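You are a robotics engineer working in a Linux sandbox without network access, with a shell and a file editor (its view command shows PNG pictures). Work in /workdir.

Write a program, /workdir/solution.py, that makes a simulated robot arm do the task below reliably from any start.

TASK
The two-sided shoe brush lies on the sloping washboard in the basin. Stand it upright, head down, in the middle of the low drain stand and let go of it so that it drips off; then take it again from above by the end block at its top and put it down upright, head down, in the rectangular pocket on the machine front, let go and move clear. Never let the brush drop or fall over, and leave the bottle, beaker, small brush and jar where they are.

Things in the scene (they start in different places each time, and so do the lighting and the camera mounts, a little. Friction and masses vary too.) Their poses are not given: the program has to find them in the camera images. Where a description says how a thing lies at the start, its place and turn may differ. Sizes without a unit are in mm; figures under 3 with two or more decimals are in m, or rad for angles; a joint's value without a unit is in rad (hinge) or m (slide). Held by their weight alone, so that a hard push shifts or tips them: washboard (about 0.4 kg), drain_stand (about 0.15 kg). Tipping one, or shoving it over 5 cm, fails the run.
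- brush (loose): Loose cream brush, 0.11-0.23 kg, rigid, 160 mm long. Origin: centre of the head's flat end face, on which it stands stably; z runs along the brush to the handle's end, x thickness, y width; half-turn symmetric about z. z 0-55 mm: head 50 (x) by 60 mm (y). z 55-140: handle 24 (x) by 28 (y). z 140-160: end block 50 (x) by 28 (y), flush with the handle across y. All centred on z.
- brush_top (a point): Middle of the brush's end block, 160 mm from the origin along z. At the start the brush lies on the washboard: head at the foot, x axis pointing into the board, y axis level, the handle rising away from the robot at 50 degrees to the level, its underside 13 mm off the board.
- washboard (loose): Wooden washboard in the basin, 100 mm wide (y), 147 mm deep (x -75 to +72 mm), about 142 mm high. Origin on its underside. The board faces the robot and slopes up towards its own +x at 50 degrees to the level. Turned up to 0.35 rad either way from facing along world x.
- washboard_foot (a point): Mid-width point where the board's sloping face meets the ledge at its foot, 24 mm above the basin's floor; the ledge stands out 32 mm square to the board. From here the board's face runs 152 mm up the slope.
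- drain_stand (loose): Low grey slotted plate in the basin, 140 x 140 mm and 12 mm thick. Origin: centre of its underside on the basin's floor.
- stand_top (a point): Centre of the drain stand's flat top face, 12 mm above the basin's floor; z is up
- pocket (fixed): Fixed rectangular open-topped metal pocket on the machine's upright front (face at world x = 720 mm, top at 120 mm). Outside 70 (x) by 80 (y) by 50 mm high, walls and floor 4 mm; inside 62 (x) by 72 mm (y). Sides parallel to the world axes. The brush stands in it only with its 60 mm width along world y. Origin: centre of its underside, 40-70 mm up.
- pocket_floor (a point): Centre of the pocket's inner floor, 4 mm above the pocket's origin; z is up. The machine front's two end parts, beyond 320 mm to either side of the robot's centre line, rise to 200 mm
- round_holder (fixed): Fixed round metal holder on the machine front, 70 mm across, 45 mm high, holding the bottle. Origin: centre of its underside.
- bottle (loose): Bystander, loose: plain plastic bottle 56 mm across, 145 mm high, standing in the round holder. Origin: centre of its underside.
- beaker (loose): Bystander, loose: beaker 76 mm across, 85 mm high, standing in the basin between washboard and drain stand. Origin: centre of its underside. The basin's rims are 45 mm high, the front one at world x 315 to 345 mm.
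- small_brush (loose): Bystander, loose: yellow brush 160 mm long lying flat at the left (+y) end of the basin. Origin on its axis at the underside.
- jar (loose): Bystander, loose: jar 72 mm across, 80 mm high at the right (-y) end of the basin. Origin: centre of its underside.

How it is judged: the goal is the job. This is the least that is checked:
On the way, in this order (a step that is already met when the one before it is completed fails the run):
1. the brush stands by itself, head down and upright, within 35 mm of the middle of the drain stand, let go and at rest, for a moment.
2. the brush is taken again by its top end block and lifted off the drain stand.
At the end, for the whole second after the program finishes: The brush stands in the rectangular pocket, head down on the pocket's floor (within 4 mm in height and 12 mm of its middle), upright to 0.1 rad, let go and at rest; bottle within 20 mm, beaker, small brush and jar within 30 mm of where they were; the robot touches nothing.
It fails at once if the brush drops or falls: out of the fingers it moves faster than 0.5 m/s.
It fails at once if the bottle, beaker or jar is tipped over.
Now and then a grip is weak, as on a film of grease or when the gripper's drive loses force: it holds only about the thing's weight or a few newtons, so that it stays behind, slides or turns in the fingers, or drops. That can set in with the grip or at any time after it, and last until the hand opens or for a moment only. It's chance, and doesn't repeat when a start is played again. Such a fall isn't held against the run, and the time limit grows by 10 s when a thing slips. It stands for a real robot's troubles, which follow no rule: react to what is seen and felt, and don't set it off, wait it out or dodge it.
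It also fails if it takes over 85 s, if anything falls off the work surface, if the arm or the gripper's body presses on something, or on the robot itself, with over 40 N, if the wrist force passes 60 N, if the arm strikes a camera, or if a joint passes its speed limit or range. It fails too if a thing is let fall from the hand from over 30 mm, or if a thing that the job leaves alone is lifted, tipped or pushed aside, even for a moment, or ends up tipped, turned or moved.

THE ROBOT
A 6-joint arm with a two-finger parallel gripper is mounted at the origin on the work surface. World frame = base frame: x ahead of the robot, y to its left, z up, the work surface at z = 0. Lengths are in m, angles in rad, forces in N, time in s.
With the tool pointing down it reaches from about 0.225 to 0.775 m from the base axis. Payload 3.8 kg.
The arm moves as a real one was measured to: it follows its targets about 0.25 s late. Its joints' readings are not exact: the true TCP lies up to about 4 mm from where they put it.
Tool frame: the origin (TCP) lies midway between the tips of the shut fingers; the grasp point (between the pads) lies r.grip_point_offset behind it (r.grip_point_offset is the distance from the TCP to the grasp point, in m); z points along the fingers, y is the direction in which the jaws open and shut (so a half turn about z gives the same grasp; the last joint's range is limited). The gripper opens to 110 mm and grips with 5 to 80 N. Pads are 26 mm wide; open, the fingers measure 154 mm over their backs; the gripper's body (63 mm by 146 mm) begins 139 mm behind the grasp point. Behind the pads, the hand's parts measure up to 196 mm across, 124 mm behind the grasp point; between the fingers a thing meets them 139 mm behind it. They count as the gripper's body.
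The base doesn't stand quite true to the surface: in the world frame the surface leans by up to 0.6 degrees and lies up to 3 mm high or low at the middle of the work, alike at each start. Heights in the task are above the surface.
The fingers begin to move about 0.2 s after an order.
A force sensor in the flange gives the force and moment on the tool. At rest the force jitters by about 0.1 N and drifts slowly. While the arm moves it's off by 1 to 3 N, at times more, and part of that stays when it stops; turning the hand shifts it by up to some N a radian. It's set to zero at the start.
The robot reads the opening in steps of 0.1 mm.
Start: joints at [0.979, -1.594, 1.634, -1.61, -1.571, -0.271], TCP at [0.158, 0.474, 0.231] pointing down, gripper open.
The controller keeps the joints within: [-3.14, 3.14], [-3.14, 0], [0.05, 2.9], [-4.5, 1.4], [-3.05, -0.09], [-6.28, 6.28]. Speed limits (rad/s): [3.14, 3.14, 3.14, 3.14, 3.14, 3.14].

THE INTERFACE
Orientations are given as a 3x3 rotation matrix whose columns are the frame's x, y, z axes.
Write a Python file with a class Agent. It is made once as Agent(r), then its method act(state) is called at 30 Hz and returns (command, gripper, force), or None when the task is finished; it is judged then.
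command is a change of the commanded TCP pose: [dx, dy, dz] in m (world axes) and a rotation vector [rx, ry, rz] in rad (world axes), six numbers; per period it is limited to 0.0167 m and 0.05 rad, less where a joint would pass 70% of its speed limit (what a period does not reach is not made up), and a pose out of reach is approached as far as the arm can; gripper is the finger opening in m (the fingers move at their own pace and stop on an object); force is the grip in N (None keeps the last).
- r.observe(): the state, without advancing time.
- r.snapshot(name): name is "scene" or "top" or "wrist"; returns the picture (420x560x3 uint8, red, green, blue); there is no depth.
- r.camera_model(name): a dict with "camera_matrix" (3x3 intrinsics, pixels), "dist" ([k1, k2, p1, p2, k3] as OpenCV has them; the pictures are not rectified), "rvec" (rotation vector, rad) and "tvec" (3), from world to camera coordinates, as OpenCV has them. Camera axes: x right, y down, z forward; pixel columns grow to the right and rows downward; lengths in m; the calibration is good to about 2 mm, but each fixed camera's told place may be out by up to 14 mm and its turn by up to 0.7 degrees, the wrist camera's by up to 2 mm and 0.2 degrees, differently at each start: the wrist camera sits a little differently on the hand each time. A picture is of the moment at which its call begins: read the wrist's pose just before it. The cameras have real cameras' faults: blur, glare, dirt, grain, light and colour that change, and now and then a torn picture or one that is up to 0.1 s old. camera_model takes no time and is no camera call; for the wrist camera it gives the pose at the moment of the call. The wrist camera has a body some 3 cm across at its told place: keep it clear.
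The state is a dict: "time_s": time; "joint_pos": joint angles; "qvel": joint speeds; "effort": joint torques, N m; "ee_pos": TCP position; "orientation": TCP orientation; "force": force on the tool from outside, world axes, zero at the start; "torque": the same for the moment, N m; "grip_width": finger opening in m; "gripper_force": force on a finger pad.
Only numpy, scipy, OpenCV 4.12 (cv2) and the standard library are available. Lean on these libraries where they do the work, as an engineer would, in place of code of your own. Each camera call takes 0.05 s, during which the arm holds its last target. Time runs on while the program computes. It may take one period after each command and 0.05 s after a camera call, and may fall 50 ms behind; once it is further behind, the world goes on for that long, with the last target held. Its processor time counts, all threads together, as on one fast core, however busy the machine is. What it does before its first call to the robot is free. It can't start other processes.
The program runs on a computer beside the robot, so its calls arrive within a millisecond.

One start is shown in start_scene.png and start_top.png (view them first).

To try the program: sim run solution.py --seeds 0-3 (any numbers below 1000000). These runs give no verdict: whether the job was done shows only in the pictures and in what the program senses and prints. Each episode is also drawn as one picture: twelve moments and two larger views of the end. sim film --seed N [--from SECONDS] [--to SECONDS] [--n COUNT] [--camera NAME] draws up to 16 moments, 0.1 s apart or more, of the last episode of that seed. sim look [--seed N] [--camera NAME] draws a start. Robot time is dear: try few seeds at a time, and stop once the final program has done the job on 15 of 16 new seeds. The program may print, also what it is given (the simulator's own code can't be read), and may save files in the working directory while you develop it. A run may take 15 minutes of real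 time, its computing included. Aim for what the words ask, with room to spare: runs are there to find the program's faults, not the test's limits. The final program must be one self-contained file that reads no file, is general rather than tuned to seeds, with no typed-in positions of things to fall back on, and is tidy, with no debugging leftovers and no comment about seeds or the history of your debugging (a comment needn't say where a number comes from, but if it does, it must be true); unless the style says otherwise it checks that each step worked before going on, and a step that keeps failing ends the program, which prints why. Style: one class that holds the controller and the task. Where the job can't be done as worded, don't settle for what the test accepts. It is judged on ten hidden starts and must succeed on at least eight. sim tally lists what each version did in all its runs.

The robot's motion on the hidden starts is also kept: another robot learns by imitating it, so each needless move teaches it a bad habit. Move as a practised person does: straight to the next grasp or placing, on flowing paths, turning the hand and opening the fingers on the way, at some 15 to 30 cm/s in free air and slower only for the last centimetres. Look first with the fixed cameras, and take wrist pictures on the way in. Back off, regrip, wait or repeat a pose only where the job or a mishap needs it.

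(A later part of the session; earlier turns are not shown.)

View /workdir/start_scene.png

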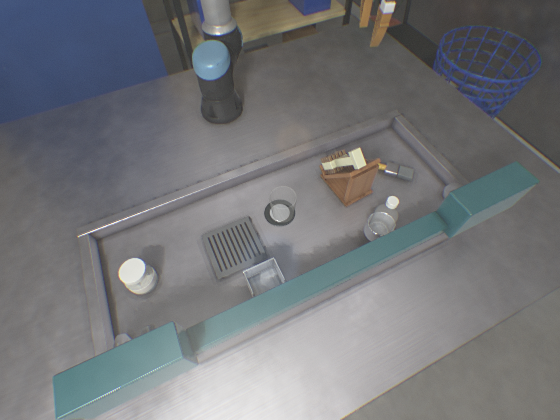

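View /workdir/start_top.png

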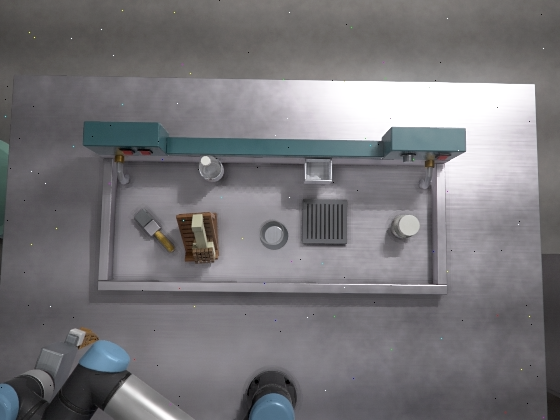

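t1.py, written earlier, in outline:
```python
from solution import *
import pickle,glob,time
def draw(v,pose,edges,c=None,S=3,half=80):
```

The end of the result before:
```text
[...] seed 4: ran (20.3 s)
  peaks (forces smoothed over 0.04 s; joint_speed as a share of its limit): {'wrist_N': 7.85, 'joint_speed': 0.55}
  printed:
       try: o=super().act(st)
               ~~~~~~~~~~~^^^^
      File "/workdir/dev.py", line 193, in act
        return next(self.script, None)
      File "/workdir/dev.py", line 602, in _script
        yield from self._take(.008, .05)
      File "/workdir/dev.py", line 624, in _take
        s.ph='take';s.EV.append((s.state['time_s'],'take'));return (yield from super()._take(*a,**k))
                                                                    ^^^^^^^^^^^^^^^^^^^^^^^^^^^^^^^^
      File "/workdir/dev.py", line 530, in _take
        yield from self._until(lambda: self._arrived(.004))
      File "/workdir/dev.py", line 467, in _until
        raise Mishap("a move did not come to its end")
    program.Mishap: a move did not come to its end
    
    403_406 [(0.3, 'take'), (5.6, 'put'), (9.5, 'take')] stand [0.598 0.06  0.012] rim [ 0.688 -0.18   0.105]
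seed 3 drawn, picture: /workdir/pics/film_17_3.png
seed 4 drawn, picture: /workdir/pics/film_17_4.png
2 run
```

```bash
cd /workdir; cat > an.py <<'E'
from t1 import *
import sys
def eul(p): return Rotation.from_matrix(p[:3,:3]).as_euler('ZYX')
def hp(h): return np.r_[transform(h,(0,0,.15)),transform(h,(0,0,0)),np.arctan2(h[0,2],-h[2,2])]
def plot(D,f):
    L=D['L'];W=1800;im=np.full((900,W,3),255,np.uint8);T=L[-1,0]
    def line(y,y0,sc,c): cv2.polylines(im,[np.c_[L[:,0]/T*W,y0-y*sc].astype(np.int32)],False,c,1,cv2.LINE_AA)
    for t in range(int(T)+1): cv2.line(im,(int(t/T*W),0),(int(t/T*W),900),(220,220,220));cv2.putText(im,str(t),(int(t/T*W),12),0,.4,(0,0,0))
    C=[(0,0,255),(0,150,0),(255,0,0)]
    line(L[:,4],380,500,C[0]);line(L[:,5],200,400,C[1]);line(L[:,6],380,1000,C[2]);line(L[:,3],380,1000,(255,180,180))
    line(np.linalg.norm(np.gradient(L[:,4:7],L[:,0],axis=0),axis=1),520,400,(0,0,0))
    for i in range(3): line(L[:,7+i],680,8,C[i])
    line(L[:,10],890,1000,(0,0,0));line(L[:,11],890,2,(0,0,255))
    cv2.imwrite(f,im)
if __name__=='__main__':
    D=pickle.load(open(f'd/r{sys.argv[1]}.pk','rb'));plot(D,'pics/p.png');ims=[]
    a,b=(float(sys.argv[2]),float(sys.argv[3])) if len(sys.argv)>2 else (0,99)
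    for w in D['V']:
        t=w['state']['time_s']
        if w['name']!='wrist' or not a<=t<=b: continue
        v=A._make_view('wrist',w['state'],w['model'],w['pic']);s='%.2f z%.3f '%(t,w['state']['ee_pos'][2]);P=[np.zeros((0,3))]
        for k,o in w['res']:
            if k=='brush':
                s+=' B '+('None' if o is None else str(o[:3,3])+str(eul(o)))
                if o is not None: P.append(transform(o,A._brush_outline(v,o)[0][:,0]))
            if k=='held' and o is not None: s+=' H %s %.2f'%(hp(o[0]),o[1]);p=v.tool@o[0];P.append(transform(p,A._brush_outline(v,p)[0][:,0]))
            if k=='pocket':
                s+=' P %s %.2f'%o;q=POCKET_EDGES[:,0]+o[0];P.append(q[~A._hidden(v,q,w['held'])])
        print(s, '' if w['held'] is None else hp(w['held'])[[0,2,6]])
        im=draw(v,np.eye(4),np.vstack(P)[:,None],np.array([320,220]),1.5 if 0 else 2,110) if sum(map(len,P)) else draw(v,np.eye(4),np.zeros((1,1,3)),np.array([320,220]),2,110)
        cv2.putText(im,'%.1f'%t,(5,20),0,.7,(0,255,255),2);ims.append(im)
    n=len(ims);tile([ims[i] for i in np.unique(np.linspace(0,n-1,20).astype(int))],5)
E
python3 an.py 701_646
```

View /workdir/pics/o.png

View /workdir/pics/p.png

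View /workdir/pics/film_17_3.png

```text
1.80 z0.230  B None 
2.02 z0.230  B [0.4397 0.1519 0.0403][ 0.1128  0.6984 -0.0005] 
2.10 z0.230  B [0.4451 0.1535 0.0404][-0.0142  0.6985 -0.0003] 
2.32 z0.229  B [0.4459 0.1507 0.0407][0.0472 0.6985 0.0003] 
2.53 z0.220  B [0.4397 0.1588 0.042 ][0.0485 0.6992 0.0013] 
2.75 z0.198  B [0.4394 0.158  0.0424][0.0652 0.699  0.0009] 
2.97 z0.168  B [0.4426 0.1581 0.0404][0.0719 0.6991 0.0017] 
3.85 z0.116  H [-0.0229 -0.0001 -0.0399  0.0733 -0.      0.0752 -0.6962] 0.66 [-0.0236 -0.0406 -0.6992]
4.07 z0.117  H [-0.0228 -0.0002 -0.0396  0.0731 -0.0001  0.0758 -0.6936] 0.74 [-0.0236 -0.0406 -0.6992]
4.28 z0.131  H [-0.0227 -0.0002 -0.0393  0.0732 -0.0002  0.076  -0.6938] 0.74 [-0.0236 -0.0406 -0.6992]
4.47 z0.161  H [-0.0227 -0.0002 -0.0394  0.0732 -0.0002  0.076  -0.6936] 0.75 [-0.0236 -0.0406 -0.6992]
4.68 z0.204  H [-0.0229 -0.0002 -0.0398  0.073  -0.0001  0.0755 -0.6942] 0.71 [-0.0236 -0.0406 -0.6992]
4.90 z0.245  H [-0.0226 -0.0002 -0.0394  0.0732 -0.0001  0.0759 -0.6933] 0.74 [-0.0236 -0.0406 -0.6992]
5.12 z0.264  H [-0.0224 -0.0002 -0.0391  0.0733 -0.0002  0.0764 -0.692 ] 0.74 [-0.0236 -0.0406 -0.6992]
5.33 z0.268  H [-0.0224 -0.0002 -0.0387  0.0736 -0.0001  0.0766 -0.6941] 0.59 [-0.0236 -0.0406 -0.6992]
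5.55 z0.269  H [-0.0225 -0.0002 -0.0391  0.0703 -0.0001  0.0788 -0.6666] 0.70 [-0.0236 -0.0406 -0.6992]
5.67 z0.268  H [-0.0228 -0.0001 -0.0397  0.0701 -0.      0.0781 -0.6676] 0.69 [-0.0236 -0.0406 -0.6992]
5.88 z0.267  H [-0.0229 -0.0001 -0.0398  0.07   -0.      0.078  -0.6679] 0.67 [-0.0236 -0.0406 -0.6992]
6.10 z0.250  H [-0.0229 -0.0001 -0.0397  0.0703 -0.      0.0778 -0.6703] 0.66 [-0.0236 -0.0406 -0.6992]
6.32 z0.211  H [-0.023  -0.0001 -0.0399  0.0706  0.      0.0773 -0.6736] 0.63 [-0.0236 -0.0406 -0.6992]
6.53 z0.167  H [-0.0229 -0.0001 -0.0397  0.0707  0.      0.0776 -0.6735] 0.64 [-0.0236 -0.0406 -0.6992]
7.65 z0.117  B [ 0.4621 -0.1388  0.0131][ 0.0081 -0.001   0.0019] 
7.87 z0.117  B [ 0.4639 -0.1373  0.0133][-0.1026 -0.001   0.0002] 
8.08 z0.124  B [ 0.4617 -0.1366  0.0137][-0.0158 -0.0013 -0.0001] 
8.23 z0.136  B [ 0.4625 -0.1393  0.0128][ 0.0178 -0.0015 -0.0006] 
8.45 z0.157  B [ 0.4617 -0.1371  0.0139][ 0.0745 -0.0017  0.0016] 
8.67 z0.165  B [ 0.4618 -0.1366  0.0135][ 0.0843 -0.0014  0.0007] 
9.38 z0.144  H [ 0.0003  0.0005 -0.019   0.0037  0.0007  0.131  -0.0231] 0.86 [ 0.     -0.0197  0.0013]
9.60 z0.145  H [-0.0001  0.0004 -0.0196  0.0025  0.0007  0.1304 -0.0169] 0.63 [ 0.     -0.0197  0.0013]
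9.82 z0.159  H [-0.      0.0003 -0.0194  0.0024  0.0006  0.1306 -0.0164] 0.67 [ 0.     -0.0197  0.0013]
10.00 z0.189  H [-0.0002  0.     -0.0196  0.0014  0.0003  0.1304 -0.0107] 0.74 [ 0.     -0.0197  0.0013]
10.22 z0.232  H [-0.0001  0.0003 -0.0193  0.0016  0.0006  0.1307 -0.0111] 0.65 [ 0.     -0.0197  0.0013]
10.43 z0.272  H [ 0.0004  0.0008 -0.0183  0.0031  0.0011  0.1317 -0.0179] 0.69 [ 0.     -0.0197  0.0013]
10.65 z0.290  H [ 0.0001  0.0001 -0.0193  0.003   0.0003  0.1307 -0.0193] 0.73 [ 0.     -0.0197  0.0013]
10.87 z0.295  H [-0.0003  0.0002 -0.0202  0.0013  0.0006  0.1298 -0.0104] 0.76 [ 0.     -0.0197  0.0013]
11.08 z0.296  H [-0.0001  0.0003 -0.02    0.0023  0.0007  0.13   -0.0166] 0.75 [ 0.     -0.0197  0.0013]
11.30 z0.296  H [-0.0001  0.0002 -0.0198  0.0026  0.0005  0.1302 -0.018 ] 0.72 [ 0.     -0.0197  0.0013]
11.52 z0.296  H [-0.      0.0003 -0.0196  0.0028  0.0006  0.1304 -0.0186] 0.70 P [0.687  0.1718 0.0832] 0.45 [ 0.     -0.0197  0.0013]
11.73 z0.295  H [ 0.0001  0.0003 -0.0192  0.003   0.0006  0.1308 -0.019 ] 0.68 P [0.69   0.1745 0.0997] 0.44 [ 0.     -0.0197  0.0013]
11.95 z0.283  H [ 0.0002  0.0002 -0.0191  0.0035  0.0003  0.1309 -0.0222] 0.68 P [0.6881 0.1727 0.0866] 0.76 [ 0.     -0.0197  0.0013]
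12.17 z0.262  H [ 0.0001  0.0005 -0.0193  0.0024  0.0007  0.1307 -0.015 ] 0.64 P [0.6836 0.1627 0.1084] 0.92 [ 0.     -0.0197  0.0013]
12.38 z0.241  H [-0.0001 -0.     -0.0196  0.0034  0.0002  0.1303 -0.0229] 0.68 P [0.6841 0.1654 0.1148] 0.86 [ 0.     -0.0197  0.0013]
12.60 z0.237  H [ 0.      0.0001 -0.0195  0.003   0.0004  0.1305 -0.0196] 0.64 P [0.6827 0.1657 0.1046] 0.88 [ 0.     -0.0197  0.0013]
12.82 z0.239  H [ 0.0004  0.0009 -0.0185  0.003   0.0011  0.1315 -0.0171] 0.67 P [0.6828 0.1616 0.1083] 0.88 [ 0.     -0.0197  0.0013]
13.03 z0.230  H [ 0.0001  0.     -0.0193  0.0034  0.0002  0.1306 -0.0222] 0.66 P [0.6824 0.1611 0.1028] 0.96 [ 0.     -0.0197  0.0013]
14.72 z0.286
```

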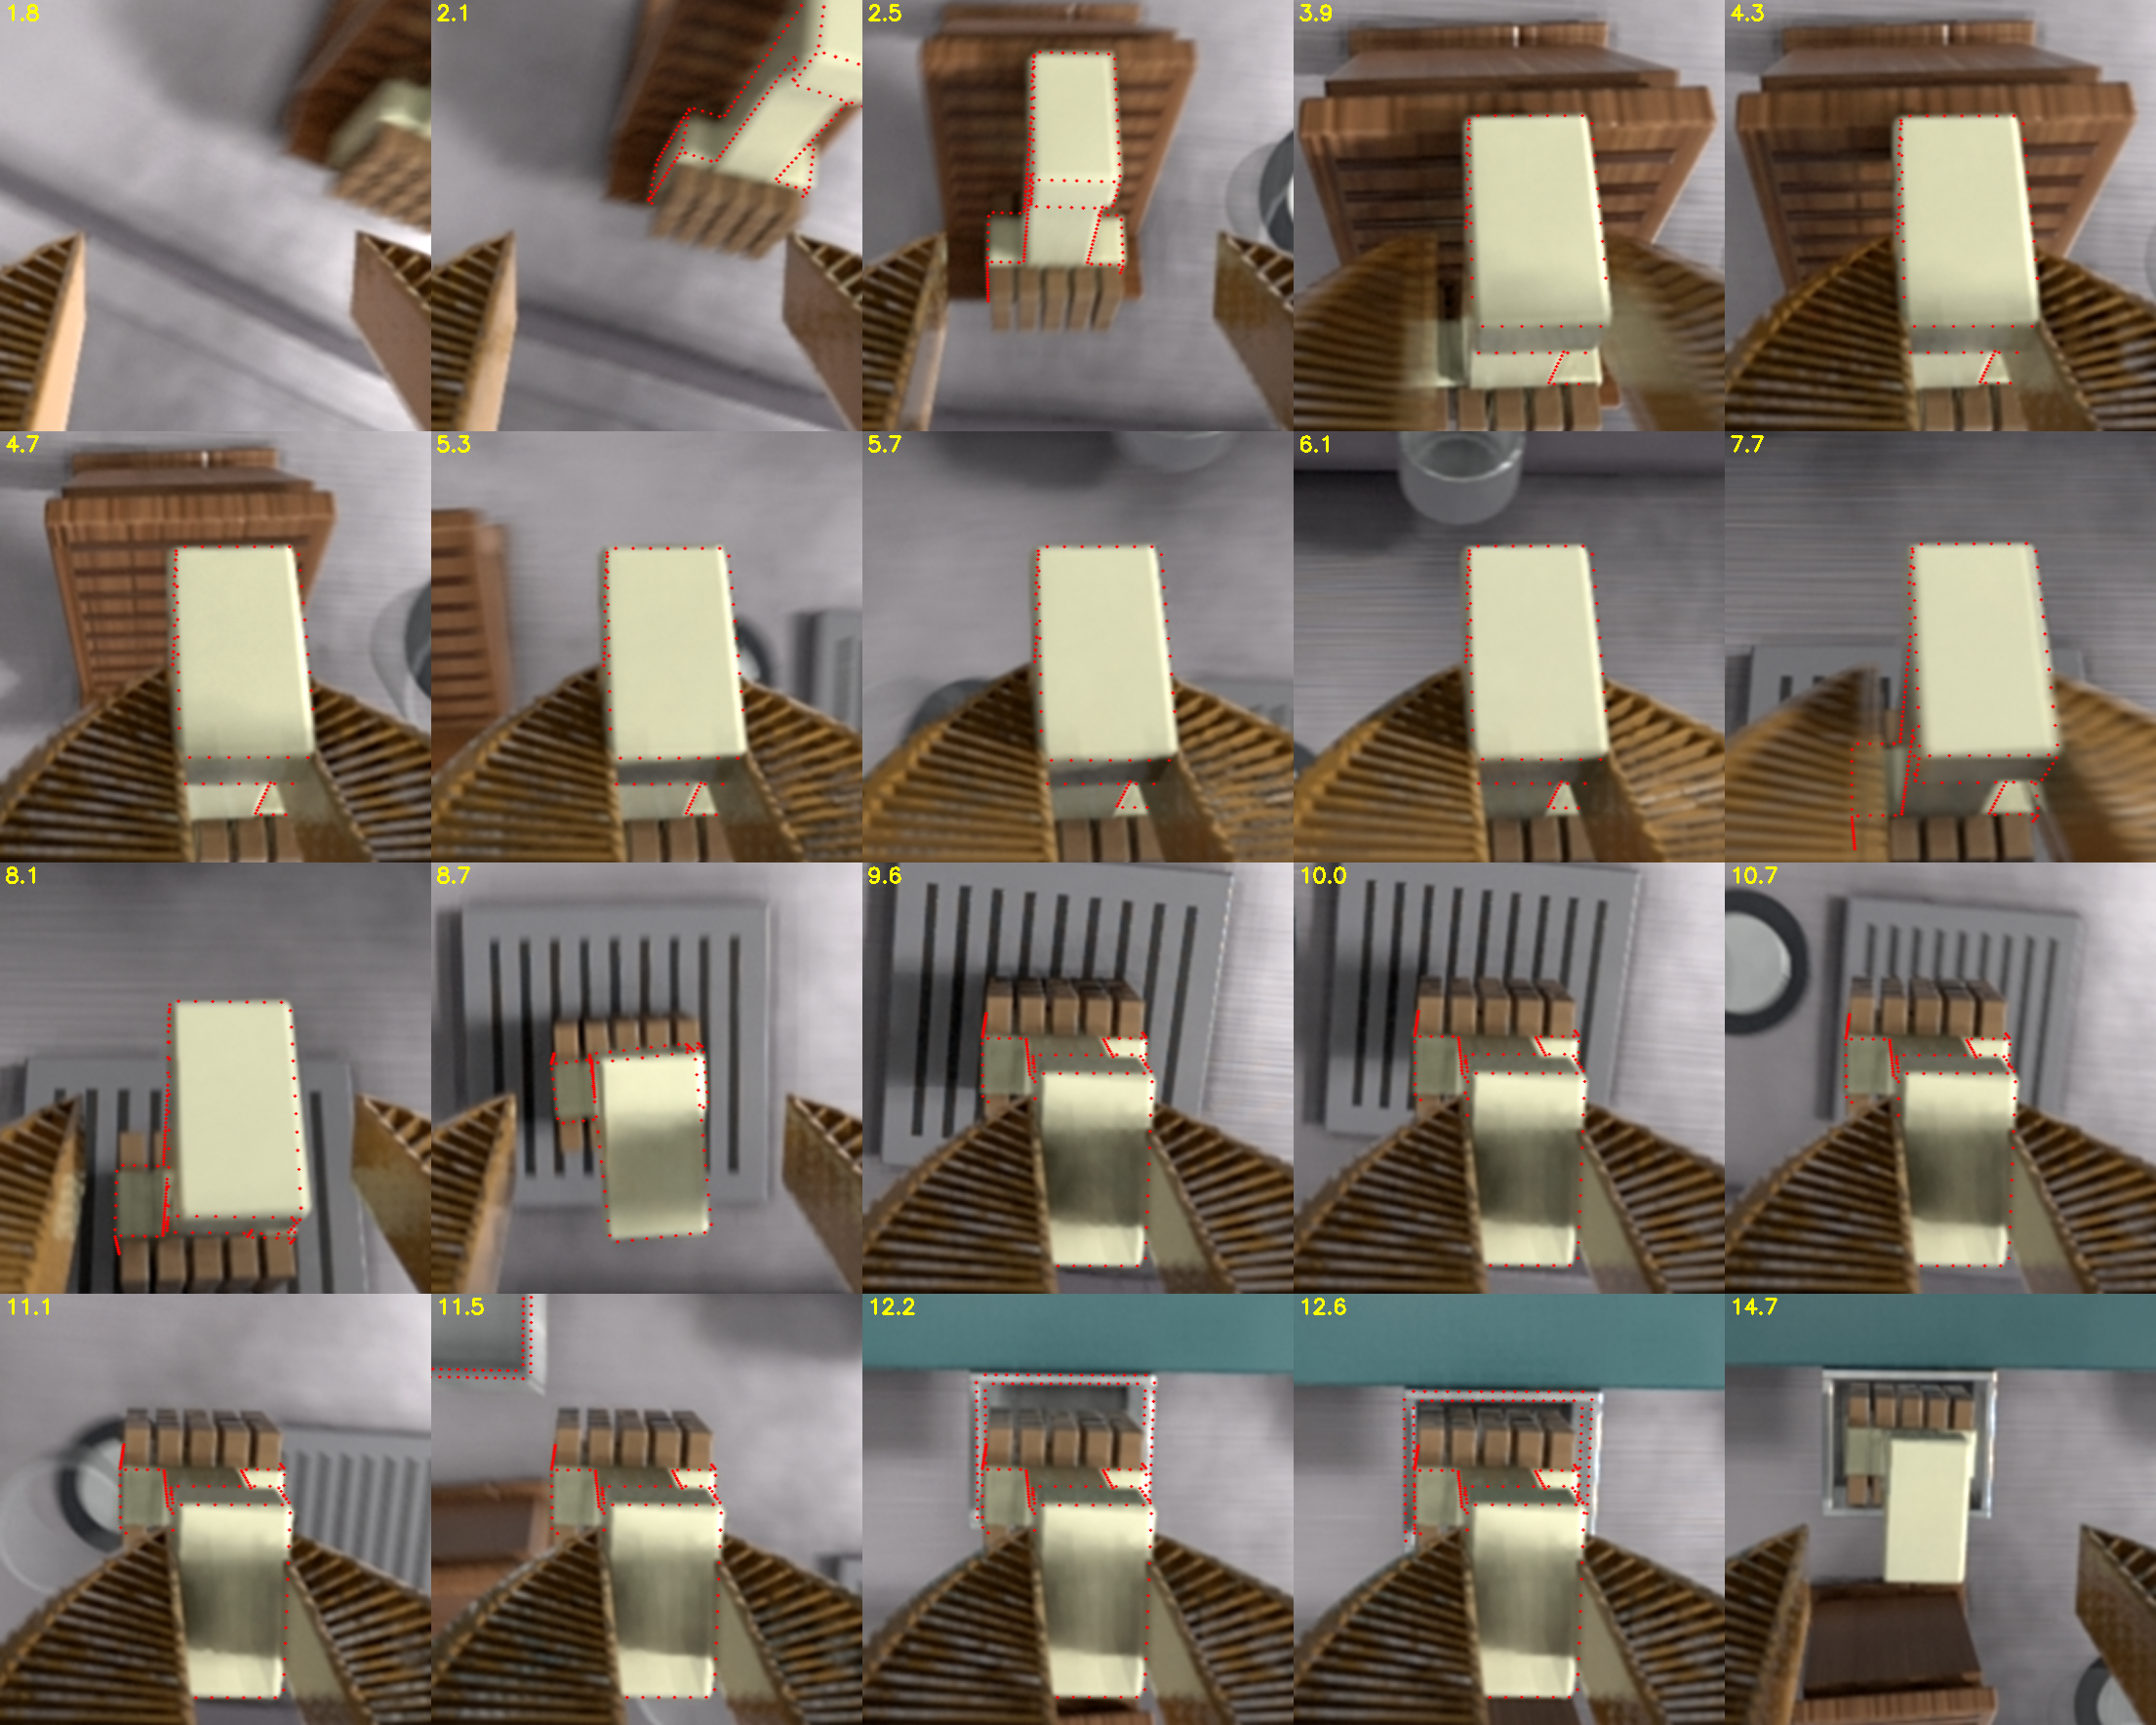

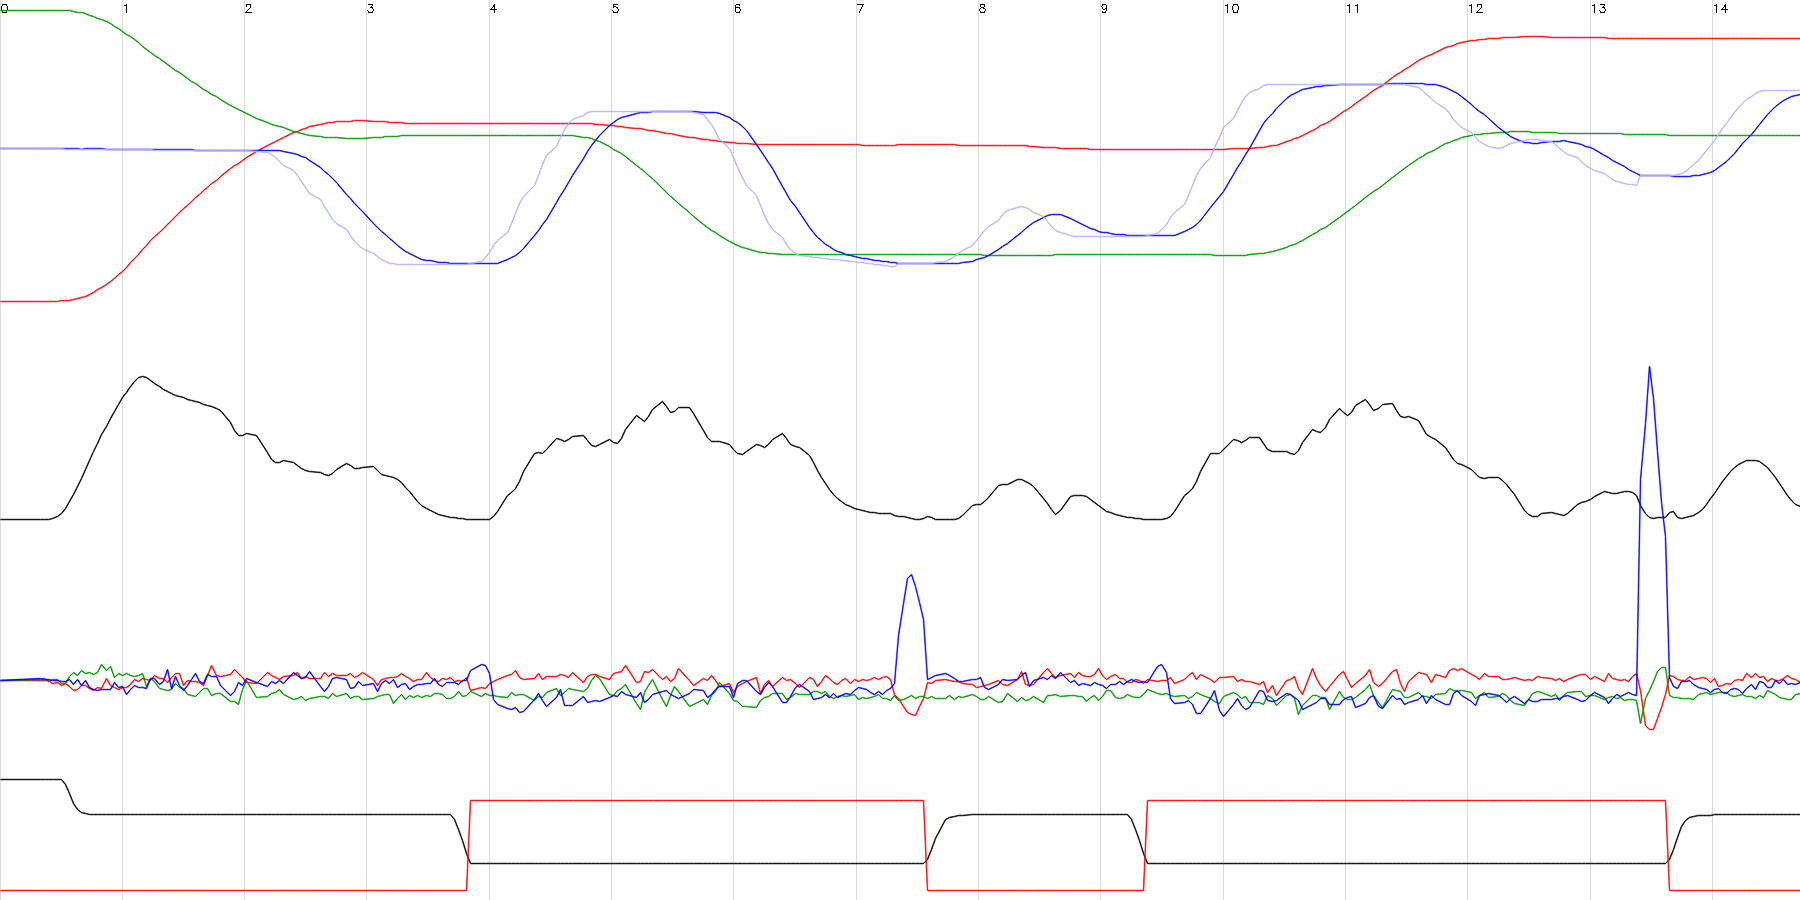

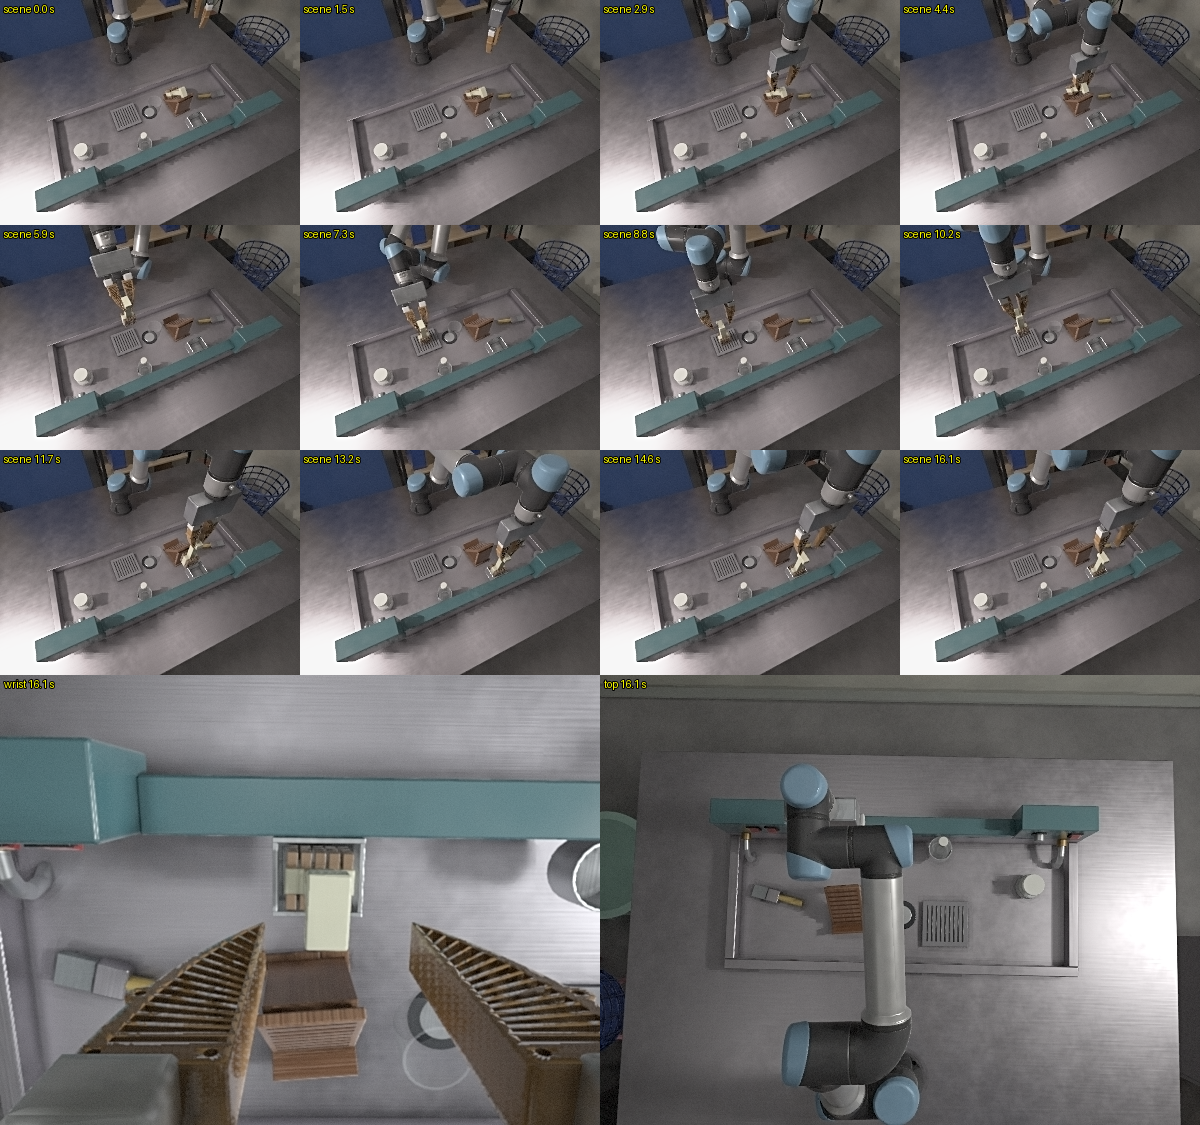

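```bash
cd /workdir; python3 an.py 403_406; python3 -c "
import pickle,numpy as np
np.set_printoptions(precision=4,suppress=True,linewidth=170)
L=pickle.load(open('d/r403_406.pk','rb'))['L'];print(L[(L[:,0]>8.8)&(L[:,0]<12)][::2,:12])"
```

View /workdir/pics/o.png

```text
3.30 z0.230  B None 
3.52 z0.230  B [ 0.4769 -0.2183  0.0404][-0.6828  0.698   0.0012] 
3.73 z0.230  B [ 0.4783 -0.2181  0.0405][-0.692   0.6982  0.001 ] 
3.95 z0.229  B [ 0.4791 -0.2184  0.0405][-0.6942  0.6984  0.0004] 
4.17 z0.221  B [ 0.4785 -0.2182  0.0402][-0.6885  0.6983  0.0006] 
4.38 z0.202  B [ 0.478  -0.2184  0.0404][-0.6801  0.6979  0.0003] 
4.60 z0.174  B [ 0.4797 -0.2203  0.0384][-0.6736  0.6972 -0.0013] 
4.82 z0.146  B [ 0.4779 -0.218   0.0393][-0.694   0.6977  0.0002] 
5.57 z0.115  H [-0.0233  0.0008 -0.0395  0.0725 -0.0004  0.0759 -0.6934] 0.61 [-0.0235 -0.0406 -0.6979]
5.78 z0.115  H [-0.0233  0.0008 -0.0394  0.0725 -0.0004  0.076  -0.6928] 0.64 [-0.0235 -0.0406 -0.6979]
6.00 z0.130  H [-0.0234  0.0008 -0.0397  0.0724 -0.0004  0.0757 -0.6929] 0.64 [-0.0235 -0.0406 -0.6979]
6.18 z0.160  H [-0.0234  0.0008 -0.0397  0.0724 -0.0004  0.0757 -0.6932] 0.64 [-0.0235 -0.0406 -0.6979]
6.40 z0.203  H [-0.0237  0.0009 -0.0398  0.0703 -0.0003  0.0772 -0.6768] 0.71 [-0.0235 -0.0406 -0.6979]
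6.62 z0.244  H [-0.0238  0.0007 -0.0399  0.0695 -0.0004  0.0775 -0.6715] 0.65 [-0.0235 -0.0406 -0.6979]
6.83 z0.263  H [-0.0237  0.0008 -0.0399  0.0698 -0.0004  0.0774 -0.673 ] 0.68 [-0.0235 -0.0406 -0.6979]
7.05 z0.268  H [-0.0236  0.0007 -0.0396  0.0699 -0.0004  0.0776 -0.6734] 0.63 [-0.0235 -0.0406 -0.6979]
7.27 z0.268  H [-0.0237  0.0008 -0.0397  0.0696 -0.0004  0.0778 -0.6712] 0.66 [-0.0235 -0.0406 -0.6979]
7.48 z0.268  H [-0.0237  0.0008 -0.0397  0.0694 -0.0003  0.0779 -0.6699] 0.74 [-0.0235 -0.0406 -0.6979]
7.70 z0.267  H [-0.0236  0.0006 -0.0395  0.0692 -0.0005  0.0784 -0.6674] 0.66 [-0.0235 -0.0406 -0.6979]
7.92 z0.253  H [-0.0237  0.0007 -0.0398  0.0696 -0.0004  0.0777 -0.6707] 0.60 [-0.0235 -0.0406 -0.6979]
8.13 z0.218  H [-0.0237  0.0008 -0.0406  0.0721 -0.0004  0.0749 -0.6922] 0.73 [-0.0235 -0.0406 -0.6979]
8.35 z0.174  H [-0.0236  0.0007 -0.0398  0.0693 -0.0004  0.078  -0.6684] 0.66 [-0.0235 -0.0406 -0.6979]
9.50 z0.116  B None 
9.72 z0.117  B None 
9.93 z0.124  B None 
10.15 z0.139  B None 
10.37 z0.159  B [0.5984 0.0583 0.0127][ 0.019   0.0013 -0.0071] 
10.45 z0.167  B [0.5941 0.0557 0.0126][ 0.0102  0.0016 -0.0077] 
10.67 z0.179  B [0.5975 0.0586 0.0127][ 0.0987  0.0015 -0.0068] 
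10.88 z0.168  B [0.5983 0.059  0.0131][ 0.0572  0.0012 -0.0069] 
[[ 8.8333  0.6061  0.0604  0.1182  0.606   0.0603  0.1236 -0.4235  4.4486 -4.276   0.0259 44.9393]
 [ 8.9     0.6061  0.0604  0.1172  0.606   0.0604  0.1219  0.2151  4.9834 -3.6147  0.0259 44.9394]
 [ 8.9667  0.6061  0.0604  0.1163  0.6059  0.0604  0.1205  0.3501  4.4783 -3.9504  0.0259 44.9393]
 [ 9.0333  0.6061  0.0604  0.1154  0.6059  0.0604  0.1193  0.1431  4.6878 -3.9802  0.0259 44.9395]
 [ 9.1     0.6061  0.0604  0.1144  0.6059  0.0604  0.1182  0.1161  4.7731 -3.3709  0.0259 44.9392]
 [ 9.1667  0.6061  0.0604  0.1135  0.6059  0.0604  0.1172 -0.4892  4.8329 -2.9703  0.0259 44.9394]
 [ 9.2333  0.6061  0.0604  0.1169  0.6063  0.0603  0.1168 -1.5457  4.1761  4.4551  0.0259 44.9646]
 [ 9.3     0.6061  0.0604  0.1169  0.6066  0.0603  0.1167 -2.5158  3.9145  5.981   0.0259 44.9804]
 [ 9.3667  0.6061  0.0604  0.1169  0.6065  0.0603  0.1168 -1.5843  4.1031  3.4631  0.0259 44.9757]
 [ 9.4333  0.6061  0.0604  0.1169  0.6064  0.0603  0.1167 -0.7435  5.195  -2.3566  0.0307  0.    ]
 [ 9.5     0.606   0.0604  0.1172  0.6061  0.0604  0.1165 -0.1008  4.324  -1.9179  0.0519  0.    ]
 [ 9.6167  0.6057  0.0604  0.1206  0.6061  0.0604  0.1167 -0.2565  4.234  -1.6666  0.073   0.    ]
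 [ 9.6833  0.605   0.0605  0.127   0.606   0.0604  0.1168 -0.1874  4.606  -2.1795  0.0745  0.    ]
 [ 9.8     0.6042  0.0606  0.1345  0.6058  0.0603  0.1186  0.1096  3.8679 -2.4148  0.075   0.    ]
 [ 9.8667  0.6031  0.0607  0.1449  0.6061  0.0603  0.1212 -0.9492  4.1914 -2.3923  0.075   0.    ]
 [ 9.9333  0.6021  0.0608  0.154   0.6061  0.0603  0.124  -0.8282  4.2012 -3.0108  0.075   0.    ]
 [10.05    0.601   0.0609  0.1651  0.607   0.0601  0.1318 -1.3798  4.7289 -2.0772  0.075   0.    ]
 [10.1167  0.5999  0.061   0.1751  0.6068  0.0601  0.1365 -1.094   4.627  -2.8176  0.075   0.    ]
 [10.2333  0.5991  0.0611  0.1827  0.6067  0.0601  0.1467  0.3044  5.809  -1.6528  0.075   0.    ]
 [10.3     0.5984  0.0612  0.1894  0.6064  0.0601  0.1531 -0.1059  4.9615 -1.6548  0.075   0.    ]
 [10.3667  0.5981  0.0612  0.1926  0.6055  0.0603  0.1589 -0.3512  4.7561 -1.8831  0.075   0.    ]
 [10.5333  0.5974  0.0602  0.1896  0.6036  0.0605  0.1734  0.4671  4.4773 -0.6808  0.075   0.    ]
 [10.6     0.5961  0.0585  0.1806  0.6025  0.0606  0.1771  0.7039  4.5751 -0.498   0.075   0.    ]
 [10.6667  0.595   0.0573  0.1689  0.6015  0.0605  0.179   0.8419  4.6523  0.4395  0.075   0.    ]
 [10.7833  0.5958  0.0577  0.1571  0.5996  0.0593  0.1755  0.5416  4.2525 -0.4355  0.075   0.    ]
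 [10.85    0.5975  0.0587  0.1476  0.5987  0.0587  0.171   0.0912  5.2772  0.5869  0.075   0.    ]
 [10.9667  0.5983  0.0593  0.143   0.5983  0.0581  0.1589  0.9129  4.6788  0.5051  0.075   0.    ]
 [11.0333  0.598   0.0595  0.1428  0.5985  0.0582  0.1518  0.6027  4.7983  0.4963  0.075   0.    ]
 [11.1     0.5977  0.0596  0.1428  0.5989  0.0584  0.1459 -0.0803  5.2412 -0.5593  0.075   0.    ]
 [11.1667  0.5976  0.0596  0.1428  0.5991  0.0587  0.1415  0.2124  4.5533  0.0604  0.075   0.    ]
 [11.2333  0.5976  0.0597  0.1428  0.5993  0.0589  0.1387  0.0681  4.636  -0.0257  0.075   0.    ]
 [11.3     0.5976  0.0597  0.1428  0.5993  0.0591  0.1368 -0.2821  4.5229 -0.2014  0.075   0.    ]
 [11.3667  0.5976  0.0597  0.1428  0.5993  0.0592  0.1357 -0.4808  4.8788  0.4089  0.075   0.    ]
 [11.4333  0.5976  0.0597  0.1428  0.5992  0.0593  0.1351  0.0199  4.5872 -0.0725  0.075   0.    ]
 [11.5     0.5976  0.0597  0.1428  0.5992  0.0594  0.1347  0.5951  4.4254 -0.0501  0.075   0.    ]
 [11.5667  0.5976  0.0597  0.1428  0.5992  0.0594  0.1344  0.0352  4.2385 -0.0794  0.075   0.    ]
 [11.6333  0.5976  0.0597  0.1428  0.5992  0.0594  0.1343  0.0428  4.4713 -0.2884  0.075   0.    ]
 [11.7     0.5976  0.0597  0.1428  0.5992  0.0594  0.1342  0.1752  4.7834 -0.4722  0.075   0.    ]
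 [11.7667  0.5976  0.0597  0.1428  0.5992  0.0594  0.1342  0.3897  4.2818  0.0259  0.075   0.    ]
 [11.8333  0.5976  0.0597  0.1428  0.5992  0.0594  0.1341  0.5573  4.2415 -0.0596  0.075   0.    ]
 [11.9     0.5976  0.0597  0.1428  0.5992  0.0594  0.1341  0.4715  4.345  -0.1931  0.075   0.    ]
 [11.9667  0.5976  0.0597  0.1428  0.5992  0.0594  0.1341  0.2995  4.1879 -0.0042  0.075   0.    ]]
```

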